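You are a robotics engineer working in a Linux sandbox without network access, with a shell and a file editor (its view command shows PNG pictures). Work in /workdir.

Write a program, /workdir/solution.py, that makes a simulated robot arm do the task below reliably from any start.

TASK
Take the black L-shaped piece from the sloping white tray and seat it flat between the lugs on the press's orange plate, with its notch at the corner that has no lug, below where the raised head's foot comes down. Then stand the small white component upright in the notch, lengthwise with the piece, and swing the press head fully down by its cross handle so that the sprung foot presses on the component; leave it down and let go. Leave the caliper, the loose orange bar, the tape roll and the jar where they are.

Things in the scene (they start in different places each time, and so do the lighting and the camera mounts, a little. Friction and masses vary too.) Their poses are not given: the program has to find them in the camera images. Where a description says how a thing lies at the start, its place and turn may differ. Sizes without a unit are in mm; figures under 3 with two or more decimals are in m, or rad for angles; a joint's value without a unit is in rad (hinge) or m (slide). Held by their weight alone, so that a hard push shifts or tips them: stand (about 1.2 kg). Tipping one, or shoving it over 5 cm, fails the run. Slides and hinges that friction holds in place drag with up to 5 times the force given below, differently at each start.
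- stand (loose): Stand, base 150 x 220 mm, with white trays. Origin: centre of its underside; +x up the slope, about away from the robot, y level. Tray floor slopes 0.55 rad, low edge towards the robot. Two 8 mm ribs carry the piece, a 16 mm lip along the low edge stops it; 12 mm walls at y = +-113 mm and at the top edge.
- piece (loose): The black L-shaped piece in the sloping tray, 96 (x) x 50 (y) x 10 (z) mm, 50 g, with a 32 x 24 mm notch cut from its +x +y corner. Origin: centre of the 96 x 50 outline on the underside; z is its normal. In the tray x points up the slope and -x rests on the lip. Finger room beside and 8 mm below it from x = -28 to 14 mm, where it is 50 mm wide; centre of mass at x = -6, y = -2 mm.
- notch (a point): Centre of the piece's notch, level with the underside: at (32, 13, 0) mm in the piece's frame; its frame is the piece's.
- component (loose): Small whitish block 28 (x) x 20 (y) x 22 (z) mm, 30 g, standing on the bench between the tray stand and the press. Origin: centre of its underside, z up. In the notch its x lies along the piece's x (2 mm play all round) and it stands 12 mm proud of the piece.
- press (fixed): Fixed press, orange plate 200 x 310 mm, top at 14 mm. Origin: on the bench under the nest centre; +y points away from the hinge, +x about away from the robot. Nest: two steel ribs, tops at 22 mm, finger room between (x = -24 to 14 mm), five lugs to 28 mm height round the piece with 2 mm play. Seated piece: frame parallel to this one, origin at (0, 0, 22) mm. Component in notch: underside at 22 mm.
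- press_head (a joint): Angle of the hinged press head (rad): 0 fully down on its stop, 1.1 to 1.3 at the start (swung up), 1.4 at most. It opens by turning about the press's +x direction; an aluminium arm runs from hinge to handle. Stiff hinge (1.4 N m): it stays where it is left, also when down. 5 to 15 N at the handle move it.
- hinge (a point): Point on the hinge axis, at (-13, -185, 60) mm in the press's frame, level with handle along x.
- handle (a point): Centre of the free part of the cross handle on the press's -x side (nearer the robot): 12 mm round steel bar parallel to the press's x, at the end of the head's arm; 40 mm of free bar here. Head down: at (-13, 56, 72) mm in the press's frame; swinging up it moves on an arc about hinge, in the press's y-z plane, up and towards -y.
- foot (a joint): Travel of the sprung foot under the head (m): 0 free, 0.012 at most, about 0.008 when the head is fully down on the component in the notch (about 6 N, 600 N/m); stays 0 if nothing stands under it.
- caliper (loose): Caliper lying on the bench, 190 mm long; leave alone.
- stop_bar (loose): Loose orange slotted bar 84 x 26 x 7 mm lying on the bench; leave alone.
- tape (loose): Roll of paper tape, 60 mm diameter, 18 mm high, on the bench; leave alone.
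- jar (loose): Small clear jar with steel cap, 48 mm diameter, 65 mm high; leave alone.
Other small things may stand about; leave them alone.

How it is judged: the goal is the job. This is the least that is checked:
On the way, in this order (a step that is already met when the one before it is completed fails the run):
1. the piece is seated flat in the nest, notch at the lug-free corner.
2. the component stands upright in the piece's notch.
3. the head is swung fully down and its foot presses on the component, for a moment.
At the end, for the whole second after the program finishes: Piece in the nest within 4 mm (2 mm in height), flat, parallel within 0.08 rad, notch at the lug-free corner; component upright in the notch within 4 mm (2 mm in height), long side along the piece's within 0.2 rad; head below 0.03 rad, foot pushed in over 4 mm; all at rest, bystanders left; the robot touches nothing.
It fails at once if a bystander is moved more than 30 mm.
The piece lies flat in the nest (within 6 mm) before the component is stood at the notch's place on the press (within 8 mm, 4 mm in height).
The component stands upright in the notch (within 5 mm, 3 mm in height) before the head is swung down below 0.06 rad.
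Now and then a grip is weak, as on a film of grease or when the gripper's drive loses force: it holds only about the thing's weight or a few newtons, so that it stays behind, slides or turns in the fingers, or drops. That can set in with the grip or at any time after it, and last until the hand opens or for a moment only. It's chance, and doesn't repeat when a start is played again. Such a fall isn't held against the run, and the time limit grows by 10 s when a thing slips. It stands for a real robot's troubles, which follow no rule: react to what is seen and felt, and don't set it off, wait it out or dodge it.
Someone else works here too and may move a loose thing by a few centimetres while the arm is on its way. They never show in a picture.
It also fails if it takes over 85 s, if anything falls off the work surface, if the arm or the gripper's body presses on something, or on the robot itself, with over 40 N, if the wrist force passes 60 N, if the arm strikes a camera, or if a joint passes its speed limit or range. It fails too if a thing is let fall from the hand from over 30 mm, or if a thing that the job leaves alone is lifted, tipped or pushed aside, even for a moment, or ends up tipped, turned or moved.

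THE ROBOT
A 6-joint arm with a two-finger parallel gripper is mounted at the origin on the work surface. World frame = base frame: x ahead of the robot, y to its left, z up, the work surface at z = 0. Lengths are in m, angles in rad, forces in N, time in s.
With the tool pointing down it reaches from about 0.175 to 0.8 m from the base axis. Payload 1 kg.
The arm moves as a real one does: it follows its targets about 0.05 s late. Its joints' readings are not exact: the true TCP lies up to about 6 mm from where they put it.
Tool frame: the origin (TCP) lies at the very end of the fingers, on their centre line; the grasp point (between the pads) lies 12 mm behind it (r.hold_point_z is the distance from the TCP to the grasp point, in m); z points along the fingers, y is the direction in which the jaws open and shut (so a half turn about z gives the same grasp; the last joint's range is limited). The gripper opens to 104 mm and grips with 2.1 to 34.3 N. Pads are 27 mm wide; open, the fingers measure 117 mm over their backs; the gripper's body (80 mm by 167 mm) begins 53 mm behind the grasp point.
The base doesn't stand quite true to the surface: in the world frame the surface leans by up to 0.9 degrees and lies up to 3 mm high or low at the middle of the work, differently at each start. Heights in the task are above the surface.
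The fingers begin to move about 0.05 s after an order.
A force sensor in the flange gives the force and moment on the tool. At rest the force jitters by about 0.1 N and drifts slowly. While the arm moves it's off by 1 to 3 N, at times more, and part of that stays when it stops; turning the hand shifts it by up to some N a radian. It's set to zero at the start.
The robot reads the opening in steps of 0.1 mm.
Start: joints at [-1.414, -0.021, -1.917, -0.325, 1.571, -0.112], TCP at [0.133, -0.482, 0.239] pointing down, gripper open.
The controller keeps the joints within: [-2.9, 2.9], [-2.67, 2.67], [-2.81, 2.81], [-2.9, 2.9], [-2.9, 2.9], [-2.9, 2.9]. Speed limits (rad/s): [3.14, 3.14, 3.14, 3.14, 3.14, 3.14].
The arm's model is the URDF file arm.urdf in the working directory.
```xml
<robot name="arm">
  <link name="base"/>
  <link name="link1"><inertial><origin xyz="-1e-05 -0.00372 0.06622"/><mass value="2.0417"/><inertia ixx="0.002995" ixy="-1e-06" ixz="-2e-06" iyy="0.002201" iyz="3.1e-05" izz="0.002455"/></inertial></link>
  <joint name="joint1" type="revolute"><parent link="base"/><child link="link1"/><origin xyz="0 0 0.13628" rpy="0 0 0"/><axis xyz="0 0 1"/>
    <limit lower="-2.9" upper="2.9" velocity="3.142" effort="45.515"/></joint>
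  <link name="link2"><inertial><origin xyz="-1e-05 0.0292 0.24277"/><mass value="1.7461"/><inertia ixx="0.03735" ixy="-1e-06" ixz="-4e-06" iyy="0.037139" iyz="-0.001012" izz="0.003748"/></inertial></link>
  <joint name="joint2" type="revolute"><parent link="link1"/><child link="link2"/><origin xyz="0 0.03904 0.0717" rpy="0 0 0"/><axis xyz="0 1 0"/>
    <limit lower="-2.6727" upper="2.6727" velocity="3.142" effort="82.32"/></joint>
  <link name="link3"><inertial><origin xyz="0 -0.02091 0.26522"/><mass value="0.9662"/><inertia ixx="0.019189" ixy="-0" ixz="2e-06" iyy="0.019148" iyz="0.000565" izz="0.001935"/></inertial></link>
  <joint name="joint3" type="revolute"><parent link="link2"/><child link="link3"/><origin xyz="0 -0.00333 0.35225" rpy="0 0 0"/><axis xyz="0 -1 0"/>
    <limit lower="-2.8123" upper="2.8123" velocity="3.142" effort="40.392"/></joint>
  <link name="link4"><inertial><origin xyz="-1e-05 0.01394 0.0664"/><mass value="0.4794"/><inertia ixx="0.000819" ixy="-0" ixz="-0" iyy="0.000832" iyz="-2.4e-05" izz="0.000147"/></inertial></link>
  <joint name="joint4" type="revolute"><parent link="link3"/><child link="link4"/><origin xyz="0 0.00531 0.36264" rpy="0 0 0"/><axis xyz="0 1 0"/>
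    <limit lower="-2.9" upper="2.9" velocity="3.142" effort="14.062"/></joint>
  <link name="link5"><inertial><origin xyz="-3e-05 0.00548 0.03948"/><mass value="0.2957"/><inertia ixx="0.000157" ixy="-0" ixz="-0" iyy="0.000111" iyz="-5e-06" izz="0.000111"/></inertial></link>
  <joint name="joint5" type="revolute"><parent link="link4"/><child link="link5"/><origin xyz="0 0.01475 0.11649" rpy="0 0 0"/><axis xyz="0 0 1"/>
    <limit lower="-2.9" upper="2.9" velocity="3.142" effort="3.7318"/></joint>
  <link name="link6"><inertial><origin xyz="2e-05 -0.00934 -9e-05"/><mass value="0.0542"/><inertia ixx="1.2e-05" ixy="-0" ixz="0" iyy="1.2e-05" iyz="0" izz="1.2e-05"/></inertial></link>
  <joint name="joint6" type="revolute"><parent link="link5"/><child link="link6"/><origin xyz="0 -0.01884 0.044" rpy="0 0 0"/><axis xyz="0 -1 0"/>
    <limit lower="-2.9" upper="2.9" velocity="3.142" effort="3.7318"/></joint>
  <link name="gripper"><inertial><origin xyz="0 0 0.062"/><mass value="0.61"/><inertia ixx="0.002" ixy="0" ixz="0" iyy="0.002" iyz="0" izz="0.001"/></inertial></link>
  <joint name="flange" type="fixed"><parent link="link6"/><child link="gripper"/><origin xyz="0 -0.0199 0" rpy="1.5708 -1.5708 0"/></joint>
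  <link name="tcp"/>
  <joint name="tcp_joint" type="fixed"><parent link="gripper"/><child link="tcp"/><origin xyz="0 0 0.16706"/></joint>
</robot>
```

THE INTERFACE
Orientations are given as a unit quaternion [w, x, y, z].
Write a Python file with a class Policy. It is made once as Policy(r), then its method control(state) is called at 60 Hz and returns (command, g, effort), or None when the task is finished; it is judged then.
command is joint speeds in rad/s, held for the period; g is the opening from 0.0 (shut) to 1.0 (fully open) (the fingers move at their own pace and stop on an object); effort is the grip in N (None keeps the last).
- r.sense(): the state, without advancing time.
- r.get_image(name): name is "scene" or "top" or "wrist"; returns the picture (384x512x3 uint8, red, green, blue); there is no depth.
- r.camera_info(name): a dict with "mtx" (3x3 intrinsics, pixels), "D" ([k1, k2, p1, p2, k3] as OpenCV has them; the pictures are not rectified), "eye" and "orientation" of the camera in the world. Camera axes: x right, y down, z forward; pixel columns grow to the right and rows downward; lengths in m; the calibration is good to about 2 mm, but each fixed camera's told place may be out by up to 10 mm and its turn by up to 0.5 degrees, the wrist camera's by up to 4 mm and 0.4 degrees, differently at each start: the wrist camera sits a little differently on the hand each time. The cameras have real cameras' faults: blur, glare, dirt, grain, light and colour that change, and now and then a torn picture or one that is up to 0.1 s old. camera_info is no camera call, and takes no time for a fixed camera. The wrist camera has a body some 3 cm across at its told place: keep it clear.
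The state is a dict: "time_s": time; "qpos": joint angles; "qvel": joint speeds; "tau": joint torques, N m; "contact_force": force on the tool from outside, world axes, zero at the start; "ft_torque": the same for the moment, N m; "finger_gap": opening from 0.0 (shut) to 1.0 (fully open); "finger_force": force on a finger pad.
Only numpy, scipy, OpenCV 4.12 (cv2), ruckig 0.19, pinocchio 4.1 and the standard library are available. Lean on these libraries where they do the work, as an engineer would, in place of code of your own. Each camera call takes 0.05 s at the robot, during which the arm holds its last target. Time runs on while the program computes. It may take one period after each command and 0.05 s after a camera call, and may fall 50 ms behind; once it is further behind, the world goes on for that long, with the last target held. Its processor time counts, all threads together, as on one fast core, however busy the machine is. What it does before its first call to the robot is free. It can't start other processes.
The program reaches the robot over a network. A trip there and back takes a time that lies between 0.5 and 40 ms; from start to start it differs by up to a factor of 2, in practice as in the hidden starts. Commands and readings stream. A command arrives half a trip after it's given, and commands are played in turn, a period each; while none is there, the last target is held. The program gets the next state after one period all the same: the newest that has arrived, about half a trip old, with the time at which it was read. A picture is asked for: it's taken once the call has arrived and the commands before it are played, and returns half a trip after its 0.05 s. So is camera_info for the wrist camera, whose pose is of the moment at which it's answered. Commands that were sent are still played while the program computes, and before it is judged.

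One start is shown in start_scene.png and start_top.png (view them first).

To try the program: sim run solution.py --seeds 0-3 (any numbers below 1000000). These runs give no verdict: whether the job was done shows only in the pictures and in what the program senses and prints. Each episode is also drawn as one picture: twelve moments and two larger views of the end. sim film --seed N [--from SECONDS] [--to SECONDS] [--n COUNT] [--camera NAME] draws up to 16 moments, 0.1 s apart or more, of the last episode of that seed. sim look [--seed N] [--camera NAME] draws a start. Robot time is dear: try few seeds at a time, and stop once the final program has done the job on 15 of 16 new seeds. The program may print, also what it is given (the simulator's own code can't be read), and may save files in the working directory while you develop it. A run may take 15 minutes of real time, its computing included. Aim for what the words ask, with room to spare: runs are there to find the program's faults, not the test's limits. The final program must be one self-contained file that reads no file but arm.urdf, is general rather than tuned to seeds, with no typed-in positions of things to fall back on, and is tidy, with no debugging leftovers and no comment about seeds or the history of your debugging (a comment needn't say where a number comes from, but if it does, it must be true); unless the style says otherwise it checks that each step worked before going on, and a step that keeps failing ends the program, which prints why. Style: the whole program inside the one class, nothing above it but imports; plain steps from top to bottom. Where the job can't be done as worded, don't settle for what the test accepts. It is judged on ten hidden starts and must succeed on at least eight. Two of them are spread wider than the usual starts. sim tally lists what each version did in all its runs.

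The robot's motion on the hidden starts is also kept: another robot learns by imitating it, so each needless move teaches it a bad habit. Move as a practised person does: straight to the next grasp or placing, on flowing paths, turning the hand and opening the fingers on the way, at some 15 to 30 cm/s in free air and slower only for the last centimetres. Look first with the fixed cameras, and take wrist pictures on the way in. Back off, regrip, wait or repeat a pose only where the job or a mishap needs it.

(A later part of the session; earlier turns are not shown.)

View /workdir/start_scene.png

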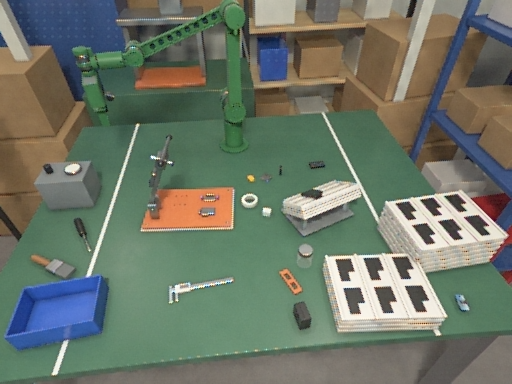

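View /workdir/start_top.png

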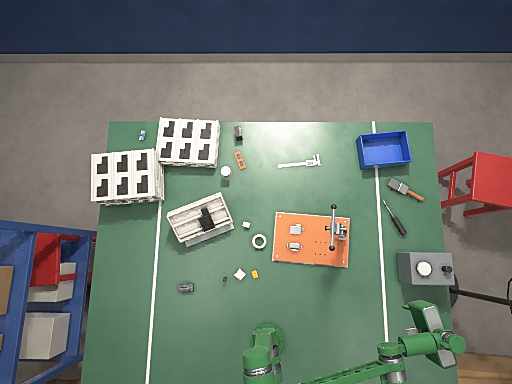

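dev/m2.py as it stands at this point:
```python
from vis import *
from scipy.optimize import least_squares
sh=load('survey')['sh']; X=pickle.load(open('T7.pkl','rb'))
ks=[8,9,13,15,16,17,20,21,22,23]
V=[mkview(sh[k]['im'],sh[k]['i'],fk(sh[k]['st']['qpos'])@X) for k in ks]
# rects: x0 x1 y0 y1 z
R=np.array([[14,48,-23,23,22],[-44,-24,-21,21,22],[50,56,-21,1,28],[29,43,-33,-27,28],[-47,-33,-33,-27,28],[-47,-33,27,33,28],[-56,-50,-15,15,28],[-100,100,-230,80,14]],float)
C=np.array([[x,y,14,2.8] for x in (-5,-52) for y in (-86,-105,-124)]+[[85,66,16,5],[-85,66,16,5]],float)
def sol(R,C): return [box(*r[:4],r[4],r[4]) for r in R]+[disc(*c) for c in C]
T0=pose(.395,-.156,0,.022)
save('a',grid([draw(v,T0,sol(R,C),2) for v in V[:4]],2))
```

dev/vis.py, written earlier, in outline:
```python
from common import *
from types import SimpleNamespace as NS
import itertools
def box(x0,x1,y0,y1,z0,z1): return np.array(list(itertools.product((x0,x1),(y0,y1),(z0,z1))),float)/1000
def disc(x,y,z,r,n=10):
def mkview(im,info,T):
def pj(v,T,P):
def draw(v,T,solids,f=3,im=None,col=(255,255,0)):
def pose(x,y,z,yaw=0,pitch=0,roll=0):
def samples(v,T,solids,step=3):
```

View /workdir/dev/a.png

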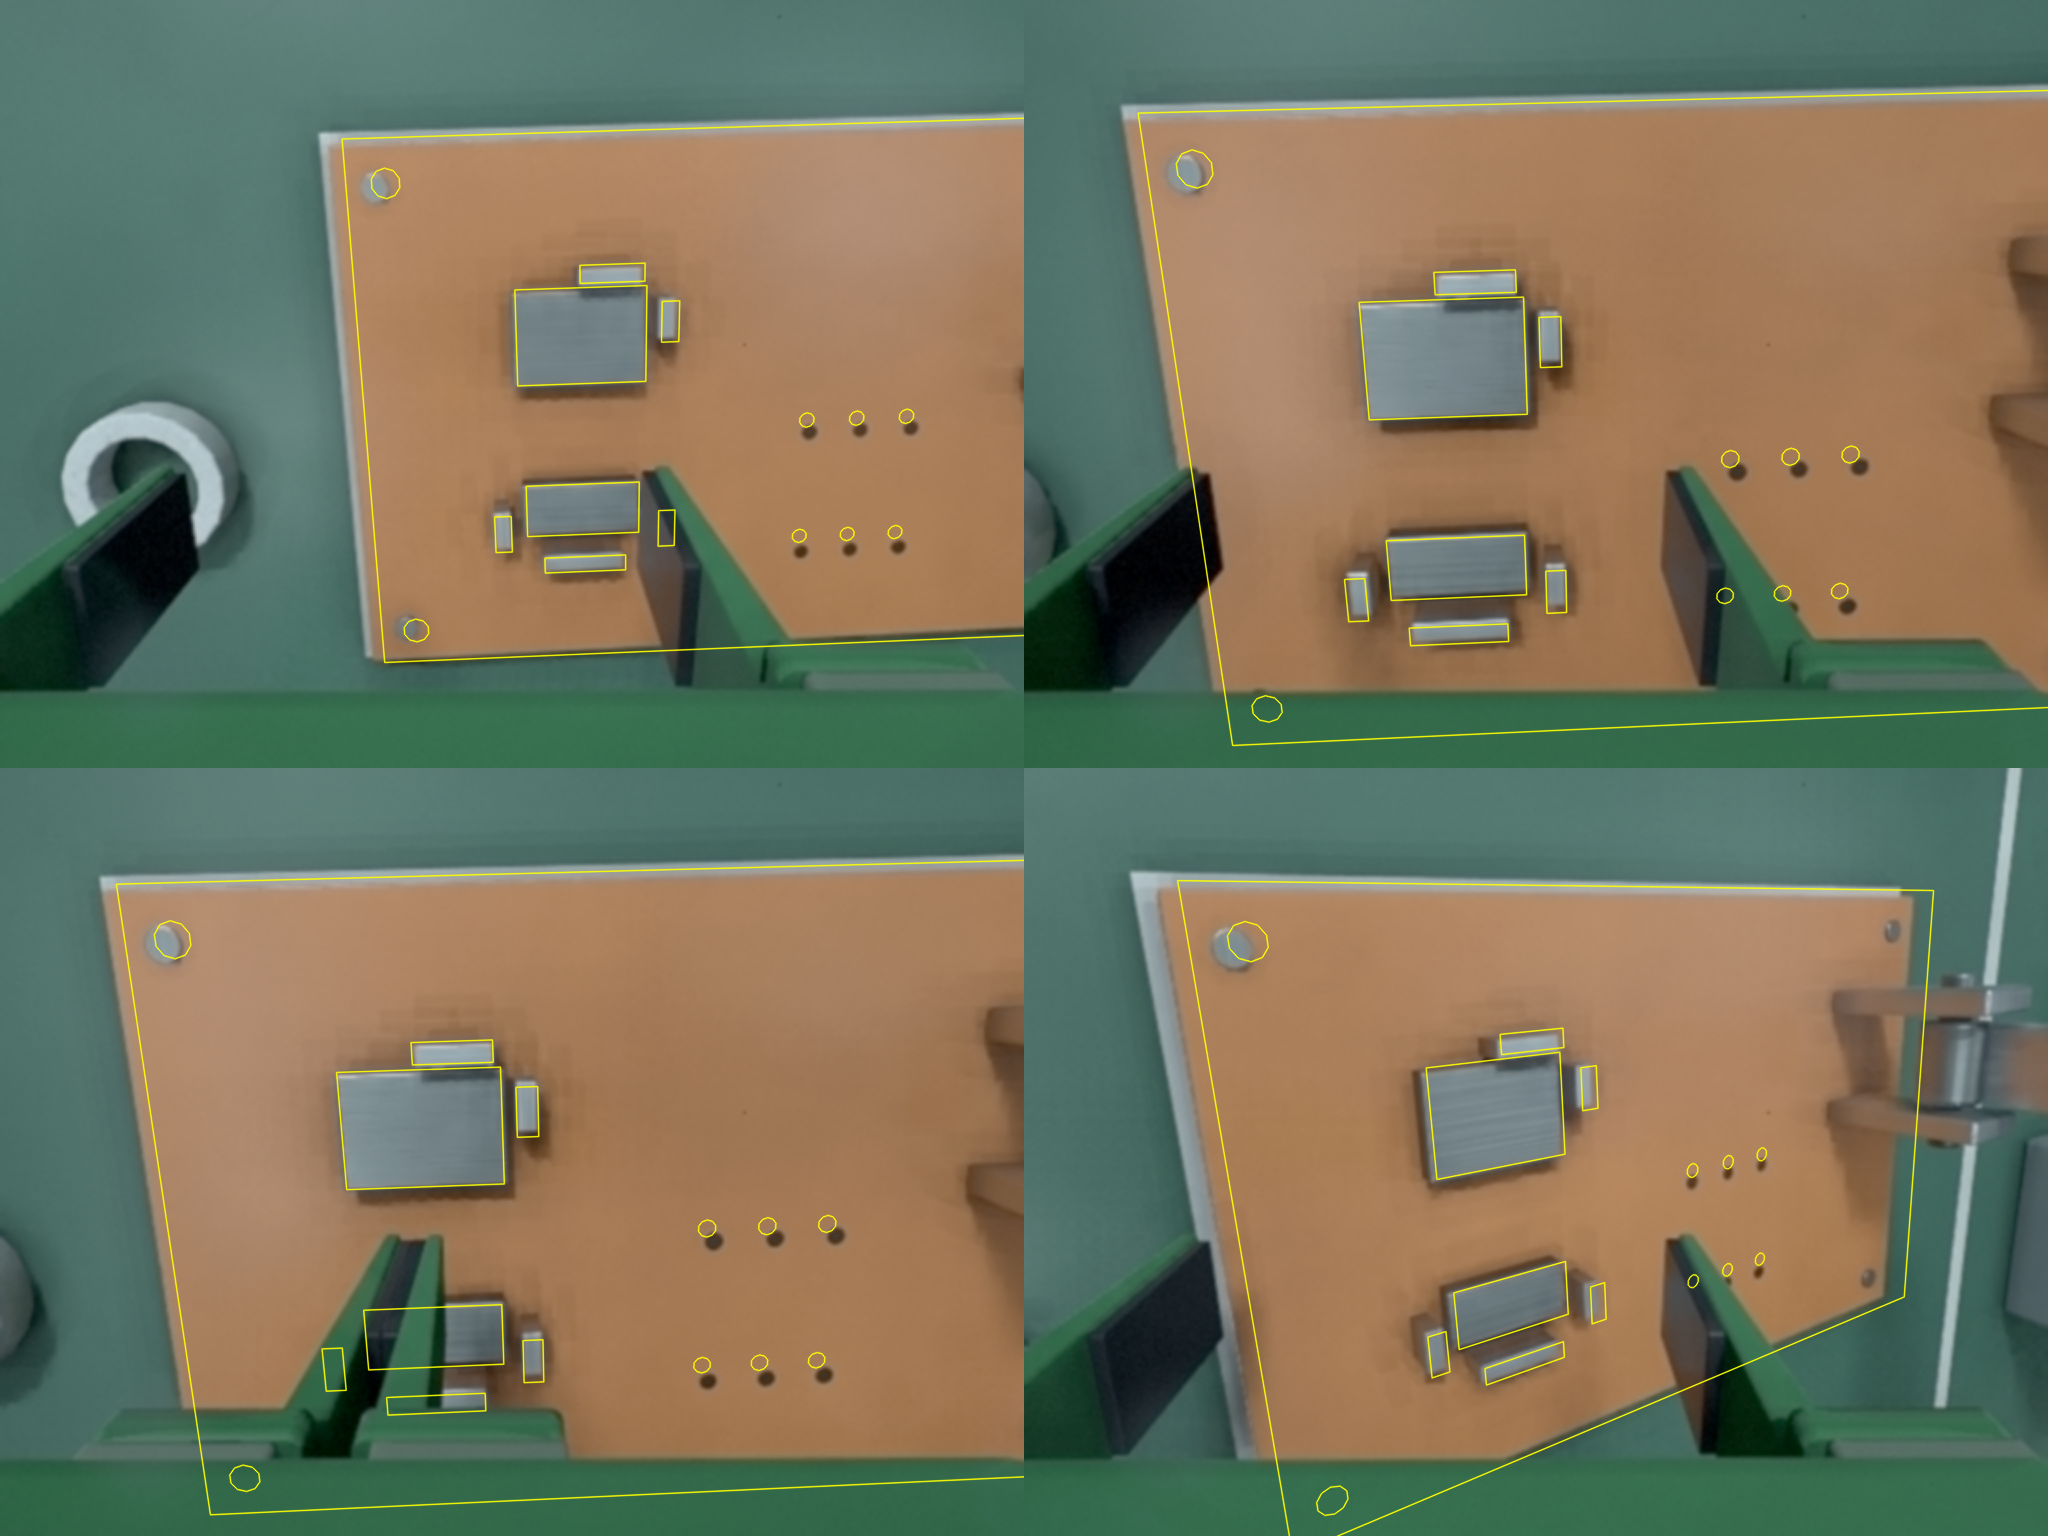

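```bash
cd /workdir/dev; cat >> m2.py <<'E'
R[7]=[-98,98,-223,83,14]; R[3,:2]=30,44; R[4,:2]=R[5,:2]=-46,-32
C=np.array([[x,y,14,2.8] for x in (-10,-60) for y in (-90,-110,-130)]+[[85,70,16,5],[-85,70,16,5]],float)
def hand(g):
    h=[box(-45,45,-90,90,-140,-64)]
    for s in (1,-1):
        h.append(np.r_[box(-14,14,s*g/2,s*(g/2+6.5),0,0),box(-14,14,s*g/2,s*(g/2+4),-42,-42),box(-14,20,s*(g/2+3),s*(g/2+20),-60,-60)]); h.append(box(-20,24,s*(g/2+2),s*(g/2+45),-70,-52))
    return h
ks=ks[:6];V=V[:6]
chs=[np.log((v.rgb[...,2]+25)/(v.rgb[...,0]+25)) for v in V]
lum=[-np.log(v.rgb[...,0]+25) for v in V]
def unpack(p):
    r=R.copy(); r[:,:4]+=p[:32].reshape(8,4); c=C.copy(); c[:,[0,1,3]]+=p[32:56].reshape(8,3)
    return r,c,[T0@pose(*(p[56+6*i:62+6*i]/1000)) for i in range(len(V))]
p=np.zeros(56+6*len(V))
for reach in (6,4,3,2,2):
    r,c,Ts=unpack(p); S=sol(r,c); obs=[]
    for v,T,ch,lu,k in zip(V,Ts,chs,lum,ks):
        s=samples(v,T,S); ix=s[:,:3].astype(int); off=np.cumsum([0]+[len(a) for a in S]); A=np.vstack(S); a=off[ix[:,0]]+ix[:,1]; b=off[ix[:,0]]+ix[:,2]; t=s[:,3:4]; n=s[:,4:]
        uv=pj(v,T,A[a]*(1-t)+A[b]*t); m=np.zeros((384,512),'u1')
        for h in hand(sh[k]['st']['finger_gap']*104): cv2.fillConvexPoly(m,cv2.convexHull(pj(v,fk(sh[k]['st']['qpos']),h).astype('i4')),1)
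        m=cv2.dilate(m,np.ones((9,9))); m[:5]=m[-5:]=1; m[:,:5]=m[:,-5:]=1
        ok=m[uv[:,1].clip(0,383).astype(int),uv[:,0].clip(0,511).astype(int)]==0
        d,g=edge(ch,uv,n,reach); d2,g2=edge(-ch,uv,n,reach); d3,g3=edge(lu,uv,n,reach)
        pl=ix[:,0]==7; d[pl]=d2[pl]; ho=(ix[:,0]>7)&(ix[:,0]<14); d[ho]=d3[ho]
        obs.append((a[ok],b[ok],t[ok],n[ok],(uv+n*d[:,None])[ok]))
    def res(p):
        r,c,Ts=unpack(p); A=np.vstack(sol(r,c))
        o=[((pj(v,T,A[a]*(1-t)+A[b]*t)-z)*n).sum(1) for v,T,(a,b,t,n,z) in zip(V,Ts,obs)]
        g=[r[2,0]+r[2,1]-106,r[6,0]+r[6,1]+106,r[4,2]+r[4,3]+60,r[5,2]+r[5,3]-60,r[3,2]+r[3,3]+60]
        return np.r_[np.concatenate(o),np.array(g)*10,p[:56]*.05,p[56:]*.02]
    o=least_squares(res,p,loss='cauchy',f_scale=.5,max_nfev=15); p=o.x
r,c,Ts=unpack(p); print(r.round(1),c.round(1),p[56:].reshape(-1,6).round(1),np.median(abs(o.fun)),sep='\n')
save('a',grid([draw(v,fk(sh[k]['st']['qpos']),hand(sh[k]['st']['finger_gap']*104),2,draw(v,T,sol(r,c),2),(255,0,0)) for v,T,k in zip(V,Ts,ks)][1:5],2))
pickle.dump(Ts[1],open('press7.pkl','wb'))
E
python m2.py
```

View /workdir/dev/a.png

```text
[[  12.7   47.6  -24.6   23.5   22. ]
 [ -44.   -24.   -21.    21.    22. ]
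 [  50.4   55.6  -21.6    0.9   28. ]
 [  29.7   44.6  -33.7  -26.3   28. ]
 [ -46.   -32.   -33.   -27.    28. ]
 [ -46.   -32.    27.    33.    28. ]
 [ -56.   -50.   -15.    15.    28. ]
 [-100.9   98.4 -221.2   84.1   14. ]]
[[ -10.   -89.8   14.     2.7]
 [  -7.7 -110.5   14.     3.2]
 [  -9.8 -128.6   14.     2.5]
 [ -60.   -90.    14.     2.8]
 [ -60.  -110.    14.     2.8]
 [ -60.  -130.    14.     2.8]
 [  84.1   68.6   16.     5.2]
 [ -84.4   68.8   16.     4.8]]
[[ -0.5   0.9  -2.    1.3   7.7   2.5]
 [ -0.2   0.8  -2.1   4.    1.6  33. ]
 [ -0.1   0.8  -2.3   3.6   0.7  33.8]
 [ -0.4   1.3  -2.9  -4.  -12.1   0.2]
 [ -0.3   1.2  -2.3  -4.5 -36.5   1.7]
 [ -0.3   1.8  -2.3  -1.1   0.5   2. ]]
0.12988866764804605
```

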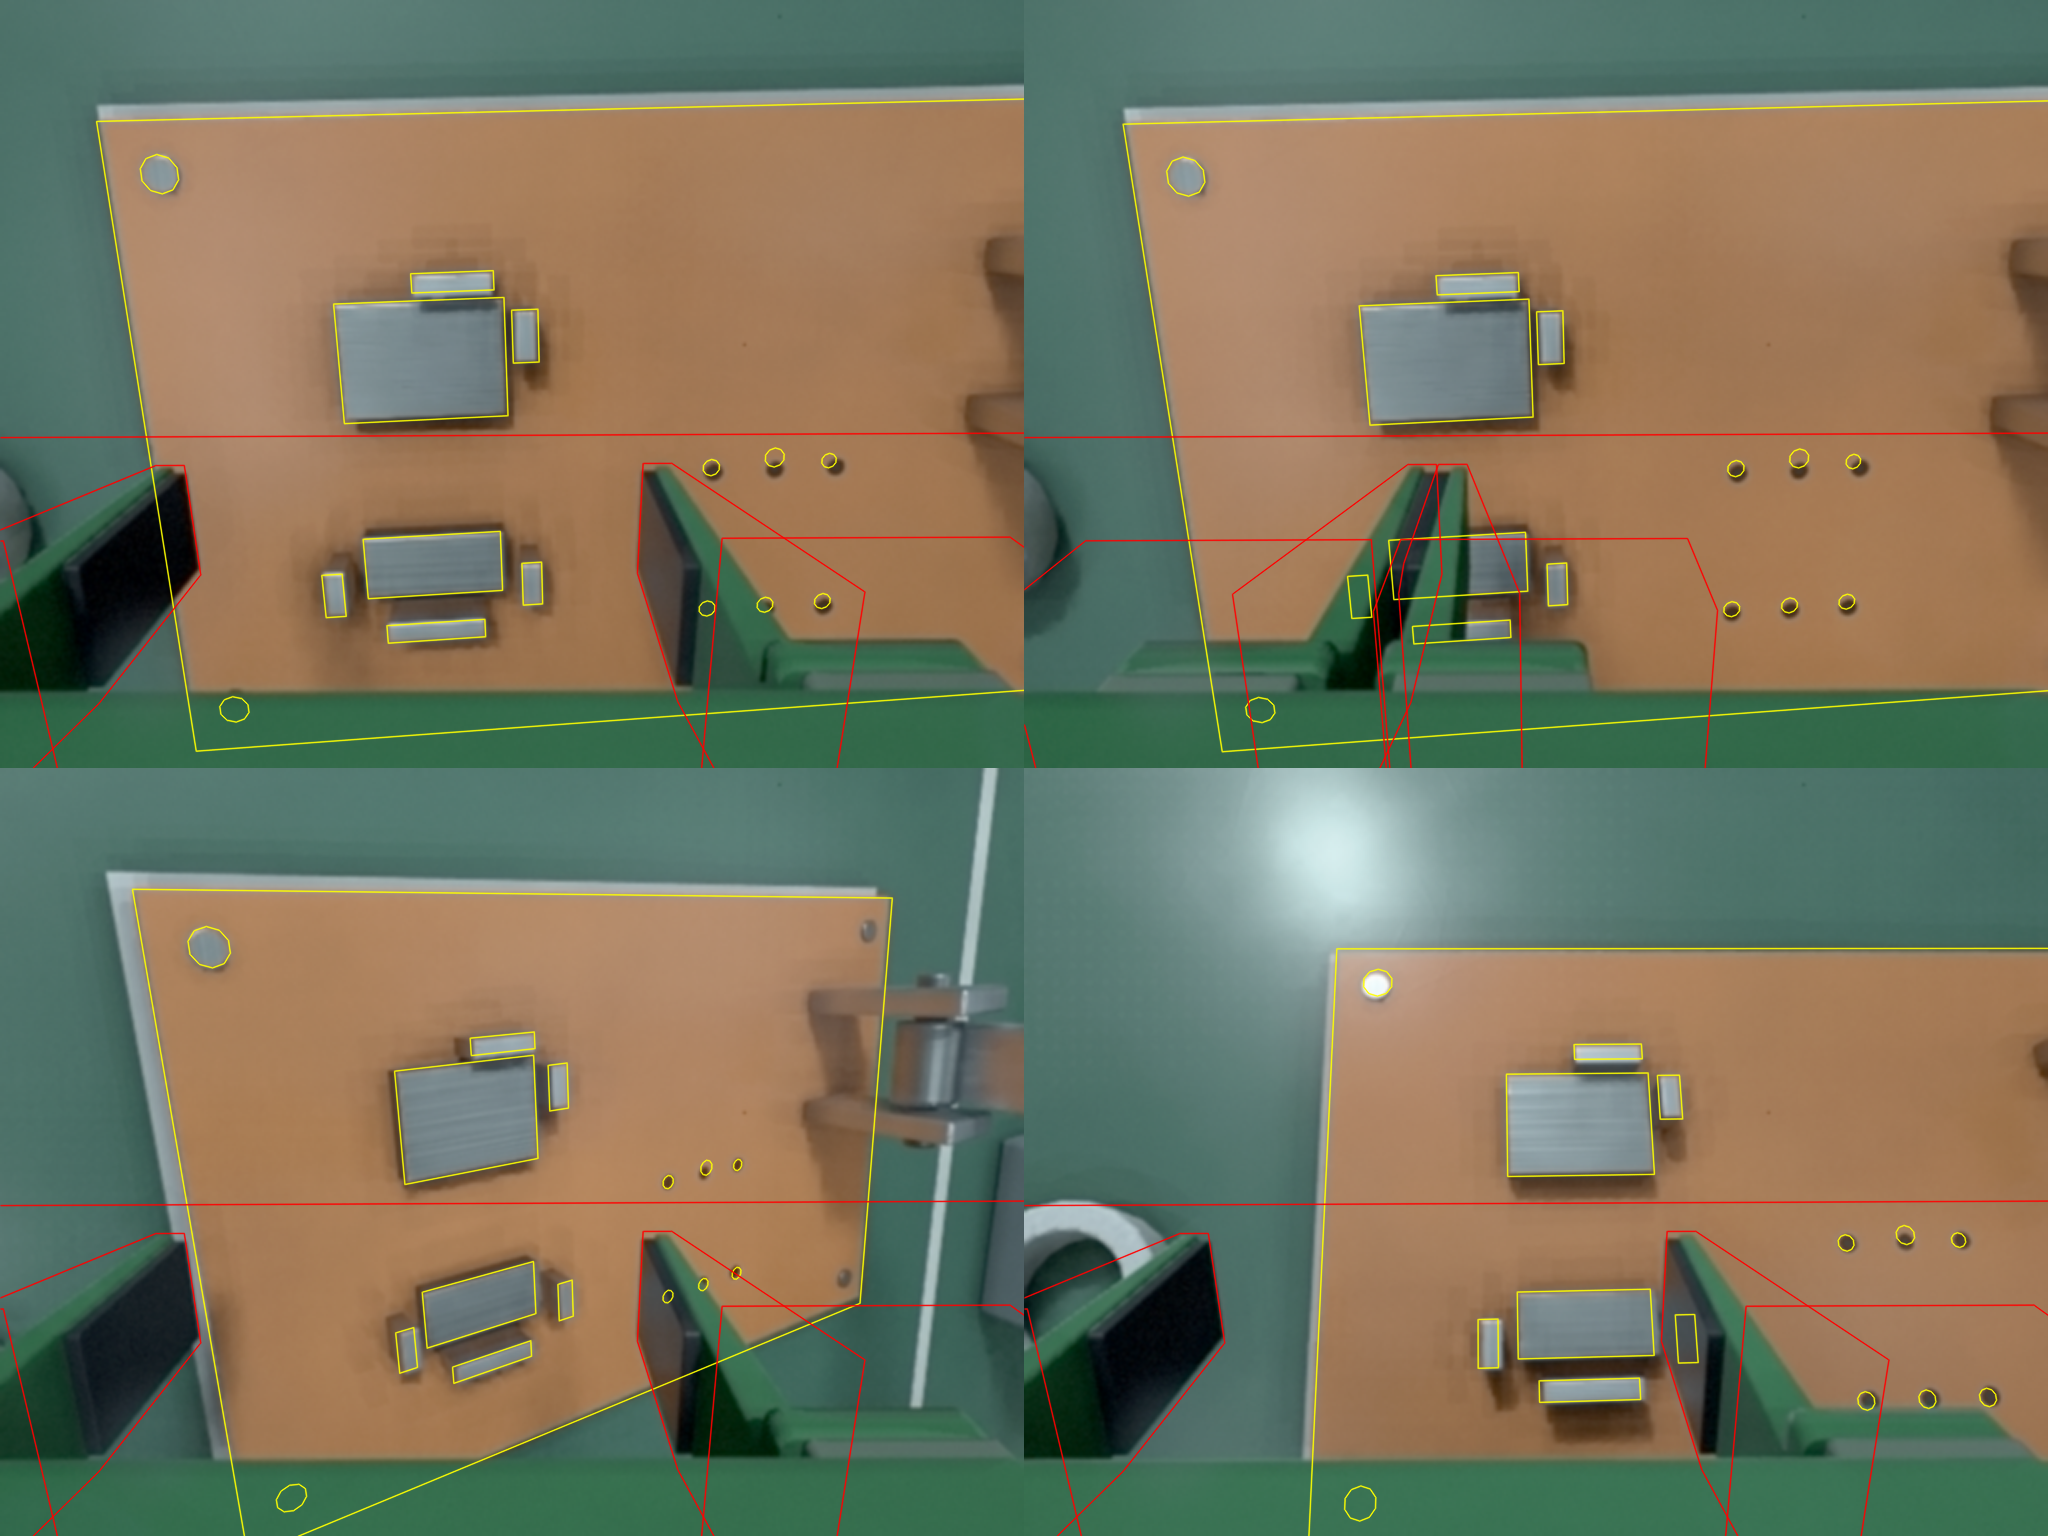

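```bash
cd /workdir/dev; cat > m3.py <<'E'
from vis import *
from scipy.optimize import least_squares
sh=load('survey')['sh']; X7=pickle.load(open('T7.pkl','rb'))
d0=load('st0'); X0=np.linalg.inv(fk(d0['st']['qpos']))@camT(d0['wrist_i']); print(X0)
# geometry: pad half width, length, thick ; finger tip halfwidth, tip y, root halfwidth(at z=-55), root y ; body x,z
G=np.array([12,40,3,13.3,6.5,13.3,14,20,-81.])
def segs(G,g):
    w,L,t,fw,fy,rw,ry,bx,bz=G; h=g/2; S=[]
    for s in (-1,1):
        if s<0 or h>30:
            S.append(([w,s*h,0],[-w,s*h,0],s)); S.append(([-w,s*h,0],[-w,s*h,-L],s))
        S.append(([rw,s*(h+ry),-55],[fw,s*(h+fy),0],s))
    if h>40: S.append(([bx,-20,bz],[bx,40,bz],-1))
    return S
def pts(G,g):
    t=np.linspace(.12,.88,12)[:,None]
    return np.vstack([np.array(a)*(1-t)+np.array(b)*t for a,b,s in segs(G,g)])/1000
V=[(mkview(load(f'st{k}')['wrist'][0],d0['wrist_i'],X0),104,k) for k in range(24)]+[(mkview(sh[k]['im'],d0['wrist_i'],X0),sh[k]['st']['finger_gap']*104,7) for k in (9,10,11,12)]
def norms(v,G,g):
    N=[]
    for a,b,s in segs(G,g):
        u=pj(v,np.eye(4),np.array([a,b])/1000); d=(u[1]-u[0]); d/=np.hypot(*d); N+=[np.array([d[1],-d[0]])*-s]*12
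    return np.array(N)
p=np.zeros(9+6*24)
chs=[-np.sqrt(v.rgb.clip(0)@np.float32([.6,.1,.3])+5) for v,_,_ in V]
def pr(p,v,g,k):
    v.T=X0@pose(*(p[9+6*k:15+6*k]/1000)); return pj(v,np.eye(4),pts(G+p[:9],g))
for reach in (12,6,3,2):
    obs=[]
    for (v,g,k),ch in zip(V,chs):
        uv=pr(p,v,g,k); n=norms(v,G+p[:9],g); d,_=edge(ch,uv,n,reach); obs.append((n,uv+n*d[:,None]))
    def res(p):
        return np.r_[np.concatenate([((pr(p,v,g,k)-z)*n).sum(1) for (v,g,k),(n,z) in zip(V,obs)]),p[:9]*.02,(p[9:].reshape(-1,6)/[2.3,2.3,2.3,4,4,4]).ravel()*.3]
    o=least_squares(res,p,loss='soft_l1' if reach>4 else 'cauchy',f_scale=.5,max_nfev=12); p=o.x
print(G+p[:9],np.median(abs(o.fun))); P=p[9:].reshape(-1,6); print(P.round(1),P.mean(0),P.std(0))
pickle.dump(X0@pose(*P[7]/1000),open('T7.pkl','wb'))
ims=[]
for v,g,k in V[:3]+V[-3:]:
    uv=pr(p,v,g,k); im=draw(v,np.eye(4),[],2)
    for u in uv: cv2.circle(im,tuple(((u+.5)*2).astype(int)),1,(255,0,0),-1)
    ims.append(im[420:])
save('a',grid(ims,2))
E
python m3.py
```

View /workdir/dev/a.png

```text
[[ 0.0007 -0.9599 -0.2804  0.0755]
 [ 1.      0.0008 -0.0003  0.0213]
 [ 0.0005 -0.2804  0.9599 -0.147 ]
 [ 0.      0.      0.      1.    ]]
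[  11.9316 -522.7471    3.       12.393     6.4961   12.4541    9.611    26.0265  -87.751 ] 0.13587896595527732
[[  2.8  -0.9   1.    3.1   0.6   2.4]
 [ -1.8  -1.7   1.4   4.7   4.9   1.7]
 [ -0.6  -2.3  -0.6  -2.2  -0.1  -0.8]
 [ -0.    1.9  -1.7   3.8   1.    0.3]
 [ -0.9   0.4   2.4   1.5   5.9   2.4]
 [ -2.3  -0.9   1.1  -6.8   6.5 -32.1]
 [ -2.   -0.1   3.4   1.    5.6   3.3]
 [  0.8   0.6   1.5   3.4   2.7   4.9]
 [  1.2  -0.6   1.3  -8.4  -0.4   1.5]
 [ -1.1  -0.5   2.    1.9  -2.7  -5.7]
 [  2.5  -1.2  -1.5   3.    1.3   1.9]
 [ -0.4  -1.9  -1.3  -1.4  -4.9   4.1]
 [ -0.4   1.3   3.5   2.1   5.2   2.3]
 [ -1.7  -0.5   2.7  -0.5  -1.9  -1.6]
 [ -1.4  -1.3   1.1   3.4   4.3   0.7]
 [  1.3   0.9   2.8  -0.8  14.5   3.9]
 [  1.3  -1.5   2.1   0.4  -3.1   5.3]
 [  0.2   1.7   3.9  -5.4   1.7  -1. ]
 [ -1.2   1.4   1.4  -0.8   4.1  27.7]
 [  2.   -0.9   0.8  -1.2   0.6  -3.2]
 [ -0.9   0.7   2.2  -1.1   4.7   4.8]
 [  0.6   1.1   2.2   1.3  -4.   -1.4]
 [  0.3  -0.6   3.7   2.4  -3.    3.8]
 [ -1.4  -1.2  -1.   -0.    5.4  -2.5]] [-0.1254 -0.2599  1.4302  0.1322  2.0482  0.9446] [1.4052 1.1928 1.6198 3.2526 4.2839 9.1006]
```

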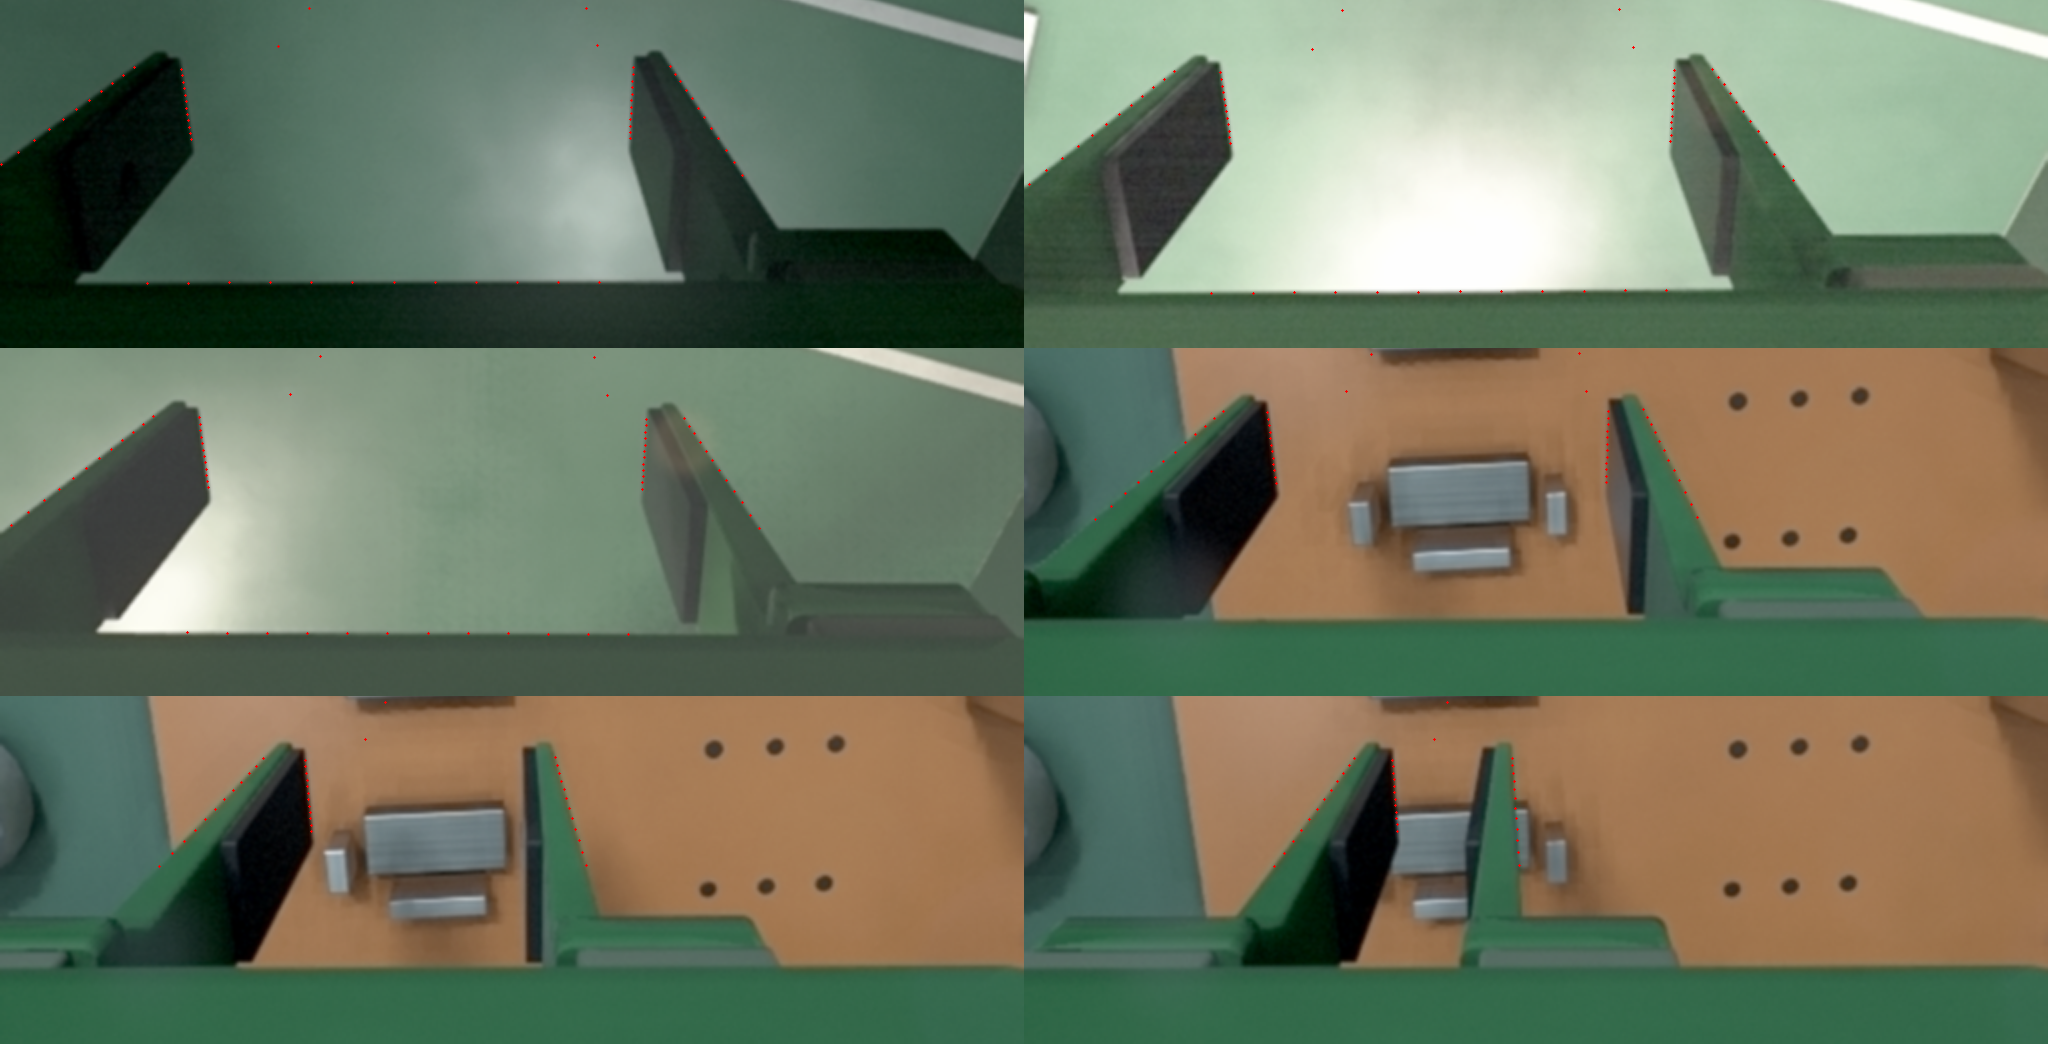

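```bash
cd /workdir/dev; sed -i 's/G=np.array(\[12,40,3,/G=np.array([12,40,-1,/; s/w,L,t,fw,fy,rw,ry,bx,bz=G;/w,L,t,fw,fy,rw,ry,bx,bz=G; L=40;/; s/S.append((\[w,s\*h,0\],\[-w,s\*h,0\],s)); S.append((\[-w,s\*h,0\],/S.append(([w,s*h,t],[-w,s*h,t],s)); S.append(([-w,s*h,t],/; s/for reach in (12,6,3,2)/for reach in (9,9,6,3,2)/' m3.py; python m3.py
python - <<'E'
s=open('m2.py').read()
a=s.index('def hand'); b=s.index('ks=ks[:6]')
s=s[:a]+'''def hand(g):
    h=[box(-25,20,-90,90,-100,-81)]
    for s in (1,-1):
        h.append(np.r_[box(-13,13,s*g/2,s*(g/2+6.5),0,0),box(-13,13,s*g/2,s*(g/2+4),-42,-42),box(-13,13,s*(g/2+3),s*(g/2+11),-64,-64)]); h.append(box(-13,14,s*(g/2+2),s*(g/2+35),-80,-64))
    return h
'''+s[b:]
open('m2.py','w').write(s)
E
cp a.png b.png; python m2.py
```

View /workdir/dev/a.png

```text
[[ 0.0007 -0.9599 -0.2804  0.0755]
 [ 1.      0.0008 -0.0003  0.0213]
 [ 0.0005 -0.2804  0.9599 -0.147 ]
 [ 0.      0.      0.      1.    ]]
[ 12.7941  40.      -1.7783  12.0528   6.4471  12.2678   9.5912  26.4552 -90.0626] 0.09250834995690617
[[  2.8  -0.6  -0.6   3.3   0.4   0.2]
 [ -1.7  -1.2  -0.1   4.4   4.7   0.5]
 [ -0.3  -1.9  -2.1  -2.1  -1.4  -2.5]
 [ -0.1   2.3  -3.3   3.4   1.2  -1.9]
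 [ -0.7   0.8   0.9   1.9   4.5  -0.1]
 [ -1.5  -0.1  -0.4  -4.7   2.1 -29.5]
 [ -1.2   0.4   2.    3.6   1.1   1.1]
 [  1.    1.   -0.1   3.4   1.4   3. ]
 [  1.4  -0.2  -0.4  -5.2  -1.4   0.2]
 [ -1.4  -0.    0.3   1.   -1.1  -6.4]
 [  2.3  -0.9  -3.1   2.7   2.5  -1.2]
 [ -0.5  -1.5  -2.9  -1.7  -4.3   1.4]
 [ -0.4   1.7   1.8   0.9   5.4   0.1]
 [ -1.6  -0.1   1.1  -0.2  -2.3  -4.7]
 [ -1.6  -1.1  -0.6   2.4   5.2  -2.9]
 [  2.3   1.5   1.5   0.2   8.7   3.3]
 [  0.7  -1.1   0.4  -1.7  -0.4   4.1]
 [  0.6   2.2   2.4  -4.8  -0.5  -2.9]
 [ -0.5  -1.9   1.1  -0.6   0.3  -1.2]
 [  1.8  -0.5  -0.9  -2.2   1.8  -5.3]
 [ -0.4   1.2   0.7   0.9   2.1   3.2]
 [  0.2   1.5   0.5   0.   -1.8  -3.5]
 [ -0.1  -0.1   2.1   0.1  -1.3   3.2]
 [ -0.4  -0.6  -2.3   2.5   0.2  -4.2]] [ 0.0337  0.0299 -0.0646  0.3065  1.1353 -1.921 ] [1.3041 1.2142 1.6456 2.7136 2.8922 6.4412]
[[  12.7   47.6  -24.6   23.7   22. ]
 [ -44.9  -23.6  -22.8   21.7   22. ]
 [  50.4   55.6  -21.6    1.    28. ]
 [  29.7   44.5  -33.7  -26.3   28. ]
 [ -46.6  -31.8  -33.5  -26.5   28. ]
 [ -46.8  -31.6   25.7   32.8   28. ]
 [ -57.   -49.   -15.9   14.9   28. ]
 [-101.5   98.4 -225.9   84.4   14. ]]
[[ -11.   -90.2   14.     2.8]
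 [ -11.  -110.2   14.     2.6]
 [ -11.1 -130.2   14.     2.7]
 [ -60.7  -89.9   14.     2.7]
 [ -60.8 -109.9   14.     2.7]
 [ -60.9 -130.    14.     2.8]
 [  84.    68.9   16.     5.1]
 [ -84.7   69.2   16.     4.8]]
[[ -0.    0.2  -0.9   5.6  -5.3   7.6]
 [  0.    0.3  -0.2   4.4 -10.4  18.4]
 [ -0.    0.3   0.1   4.5  -5.1  18.2]
 [ -0.3   1.6  -0.7   3.5 -12.4   9.1]
 [ -1.2   0.5  -0.3   0.5 -40.3   0.7]
 [  0.2   1.5  -0.3   5.5 -20.    3.5]]
0.2039050844157228
```

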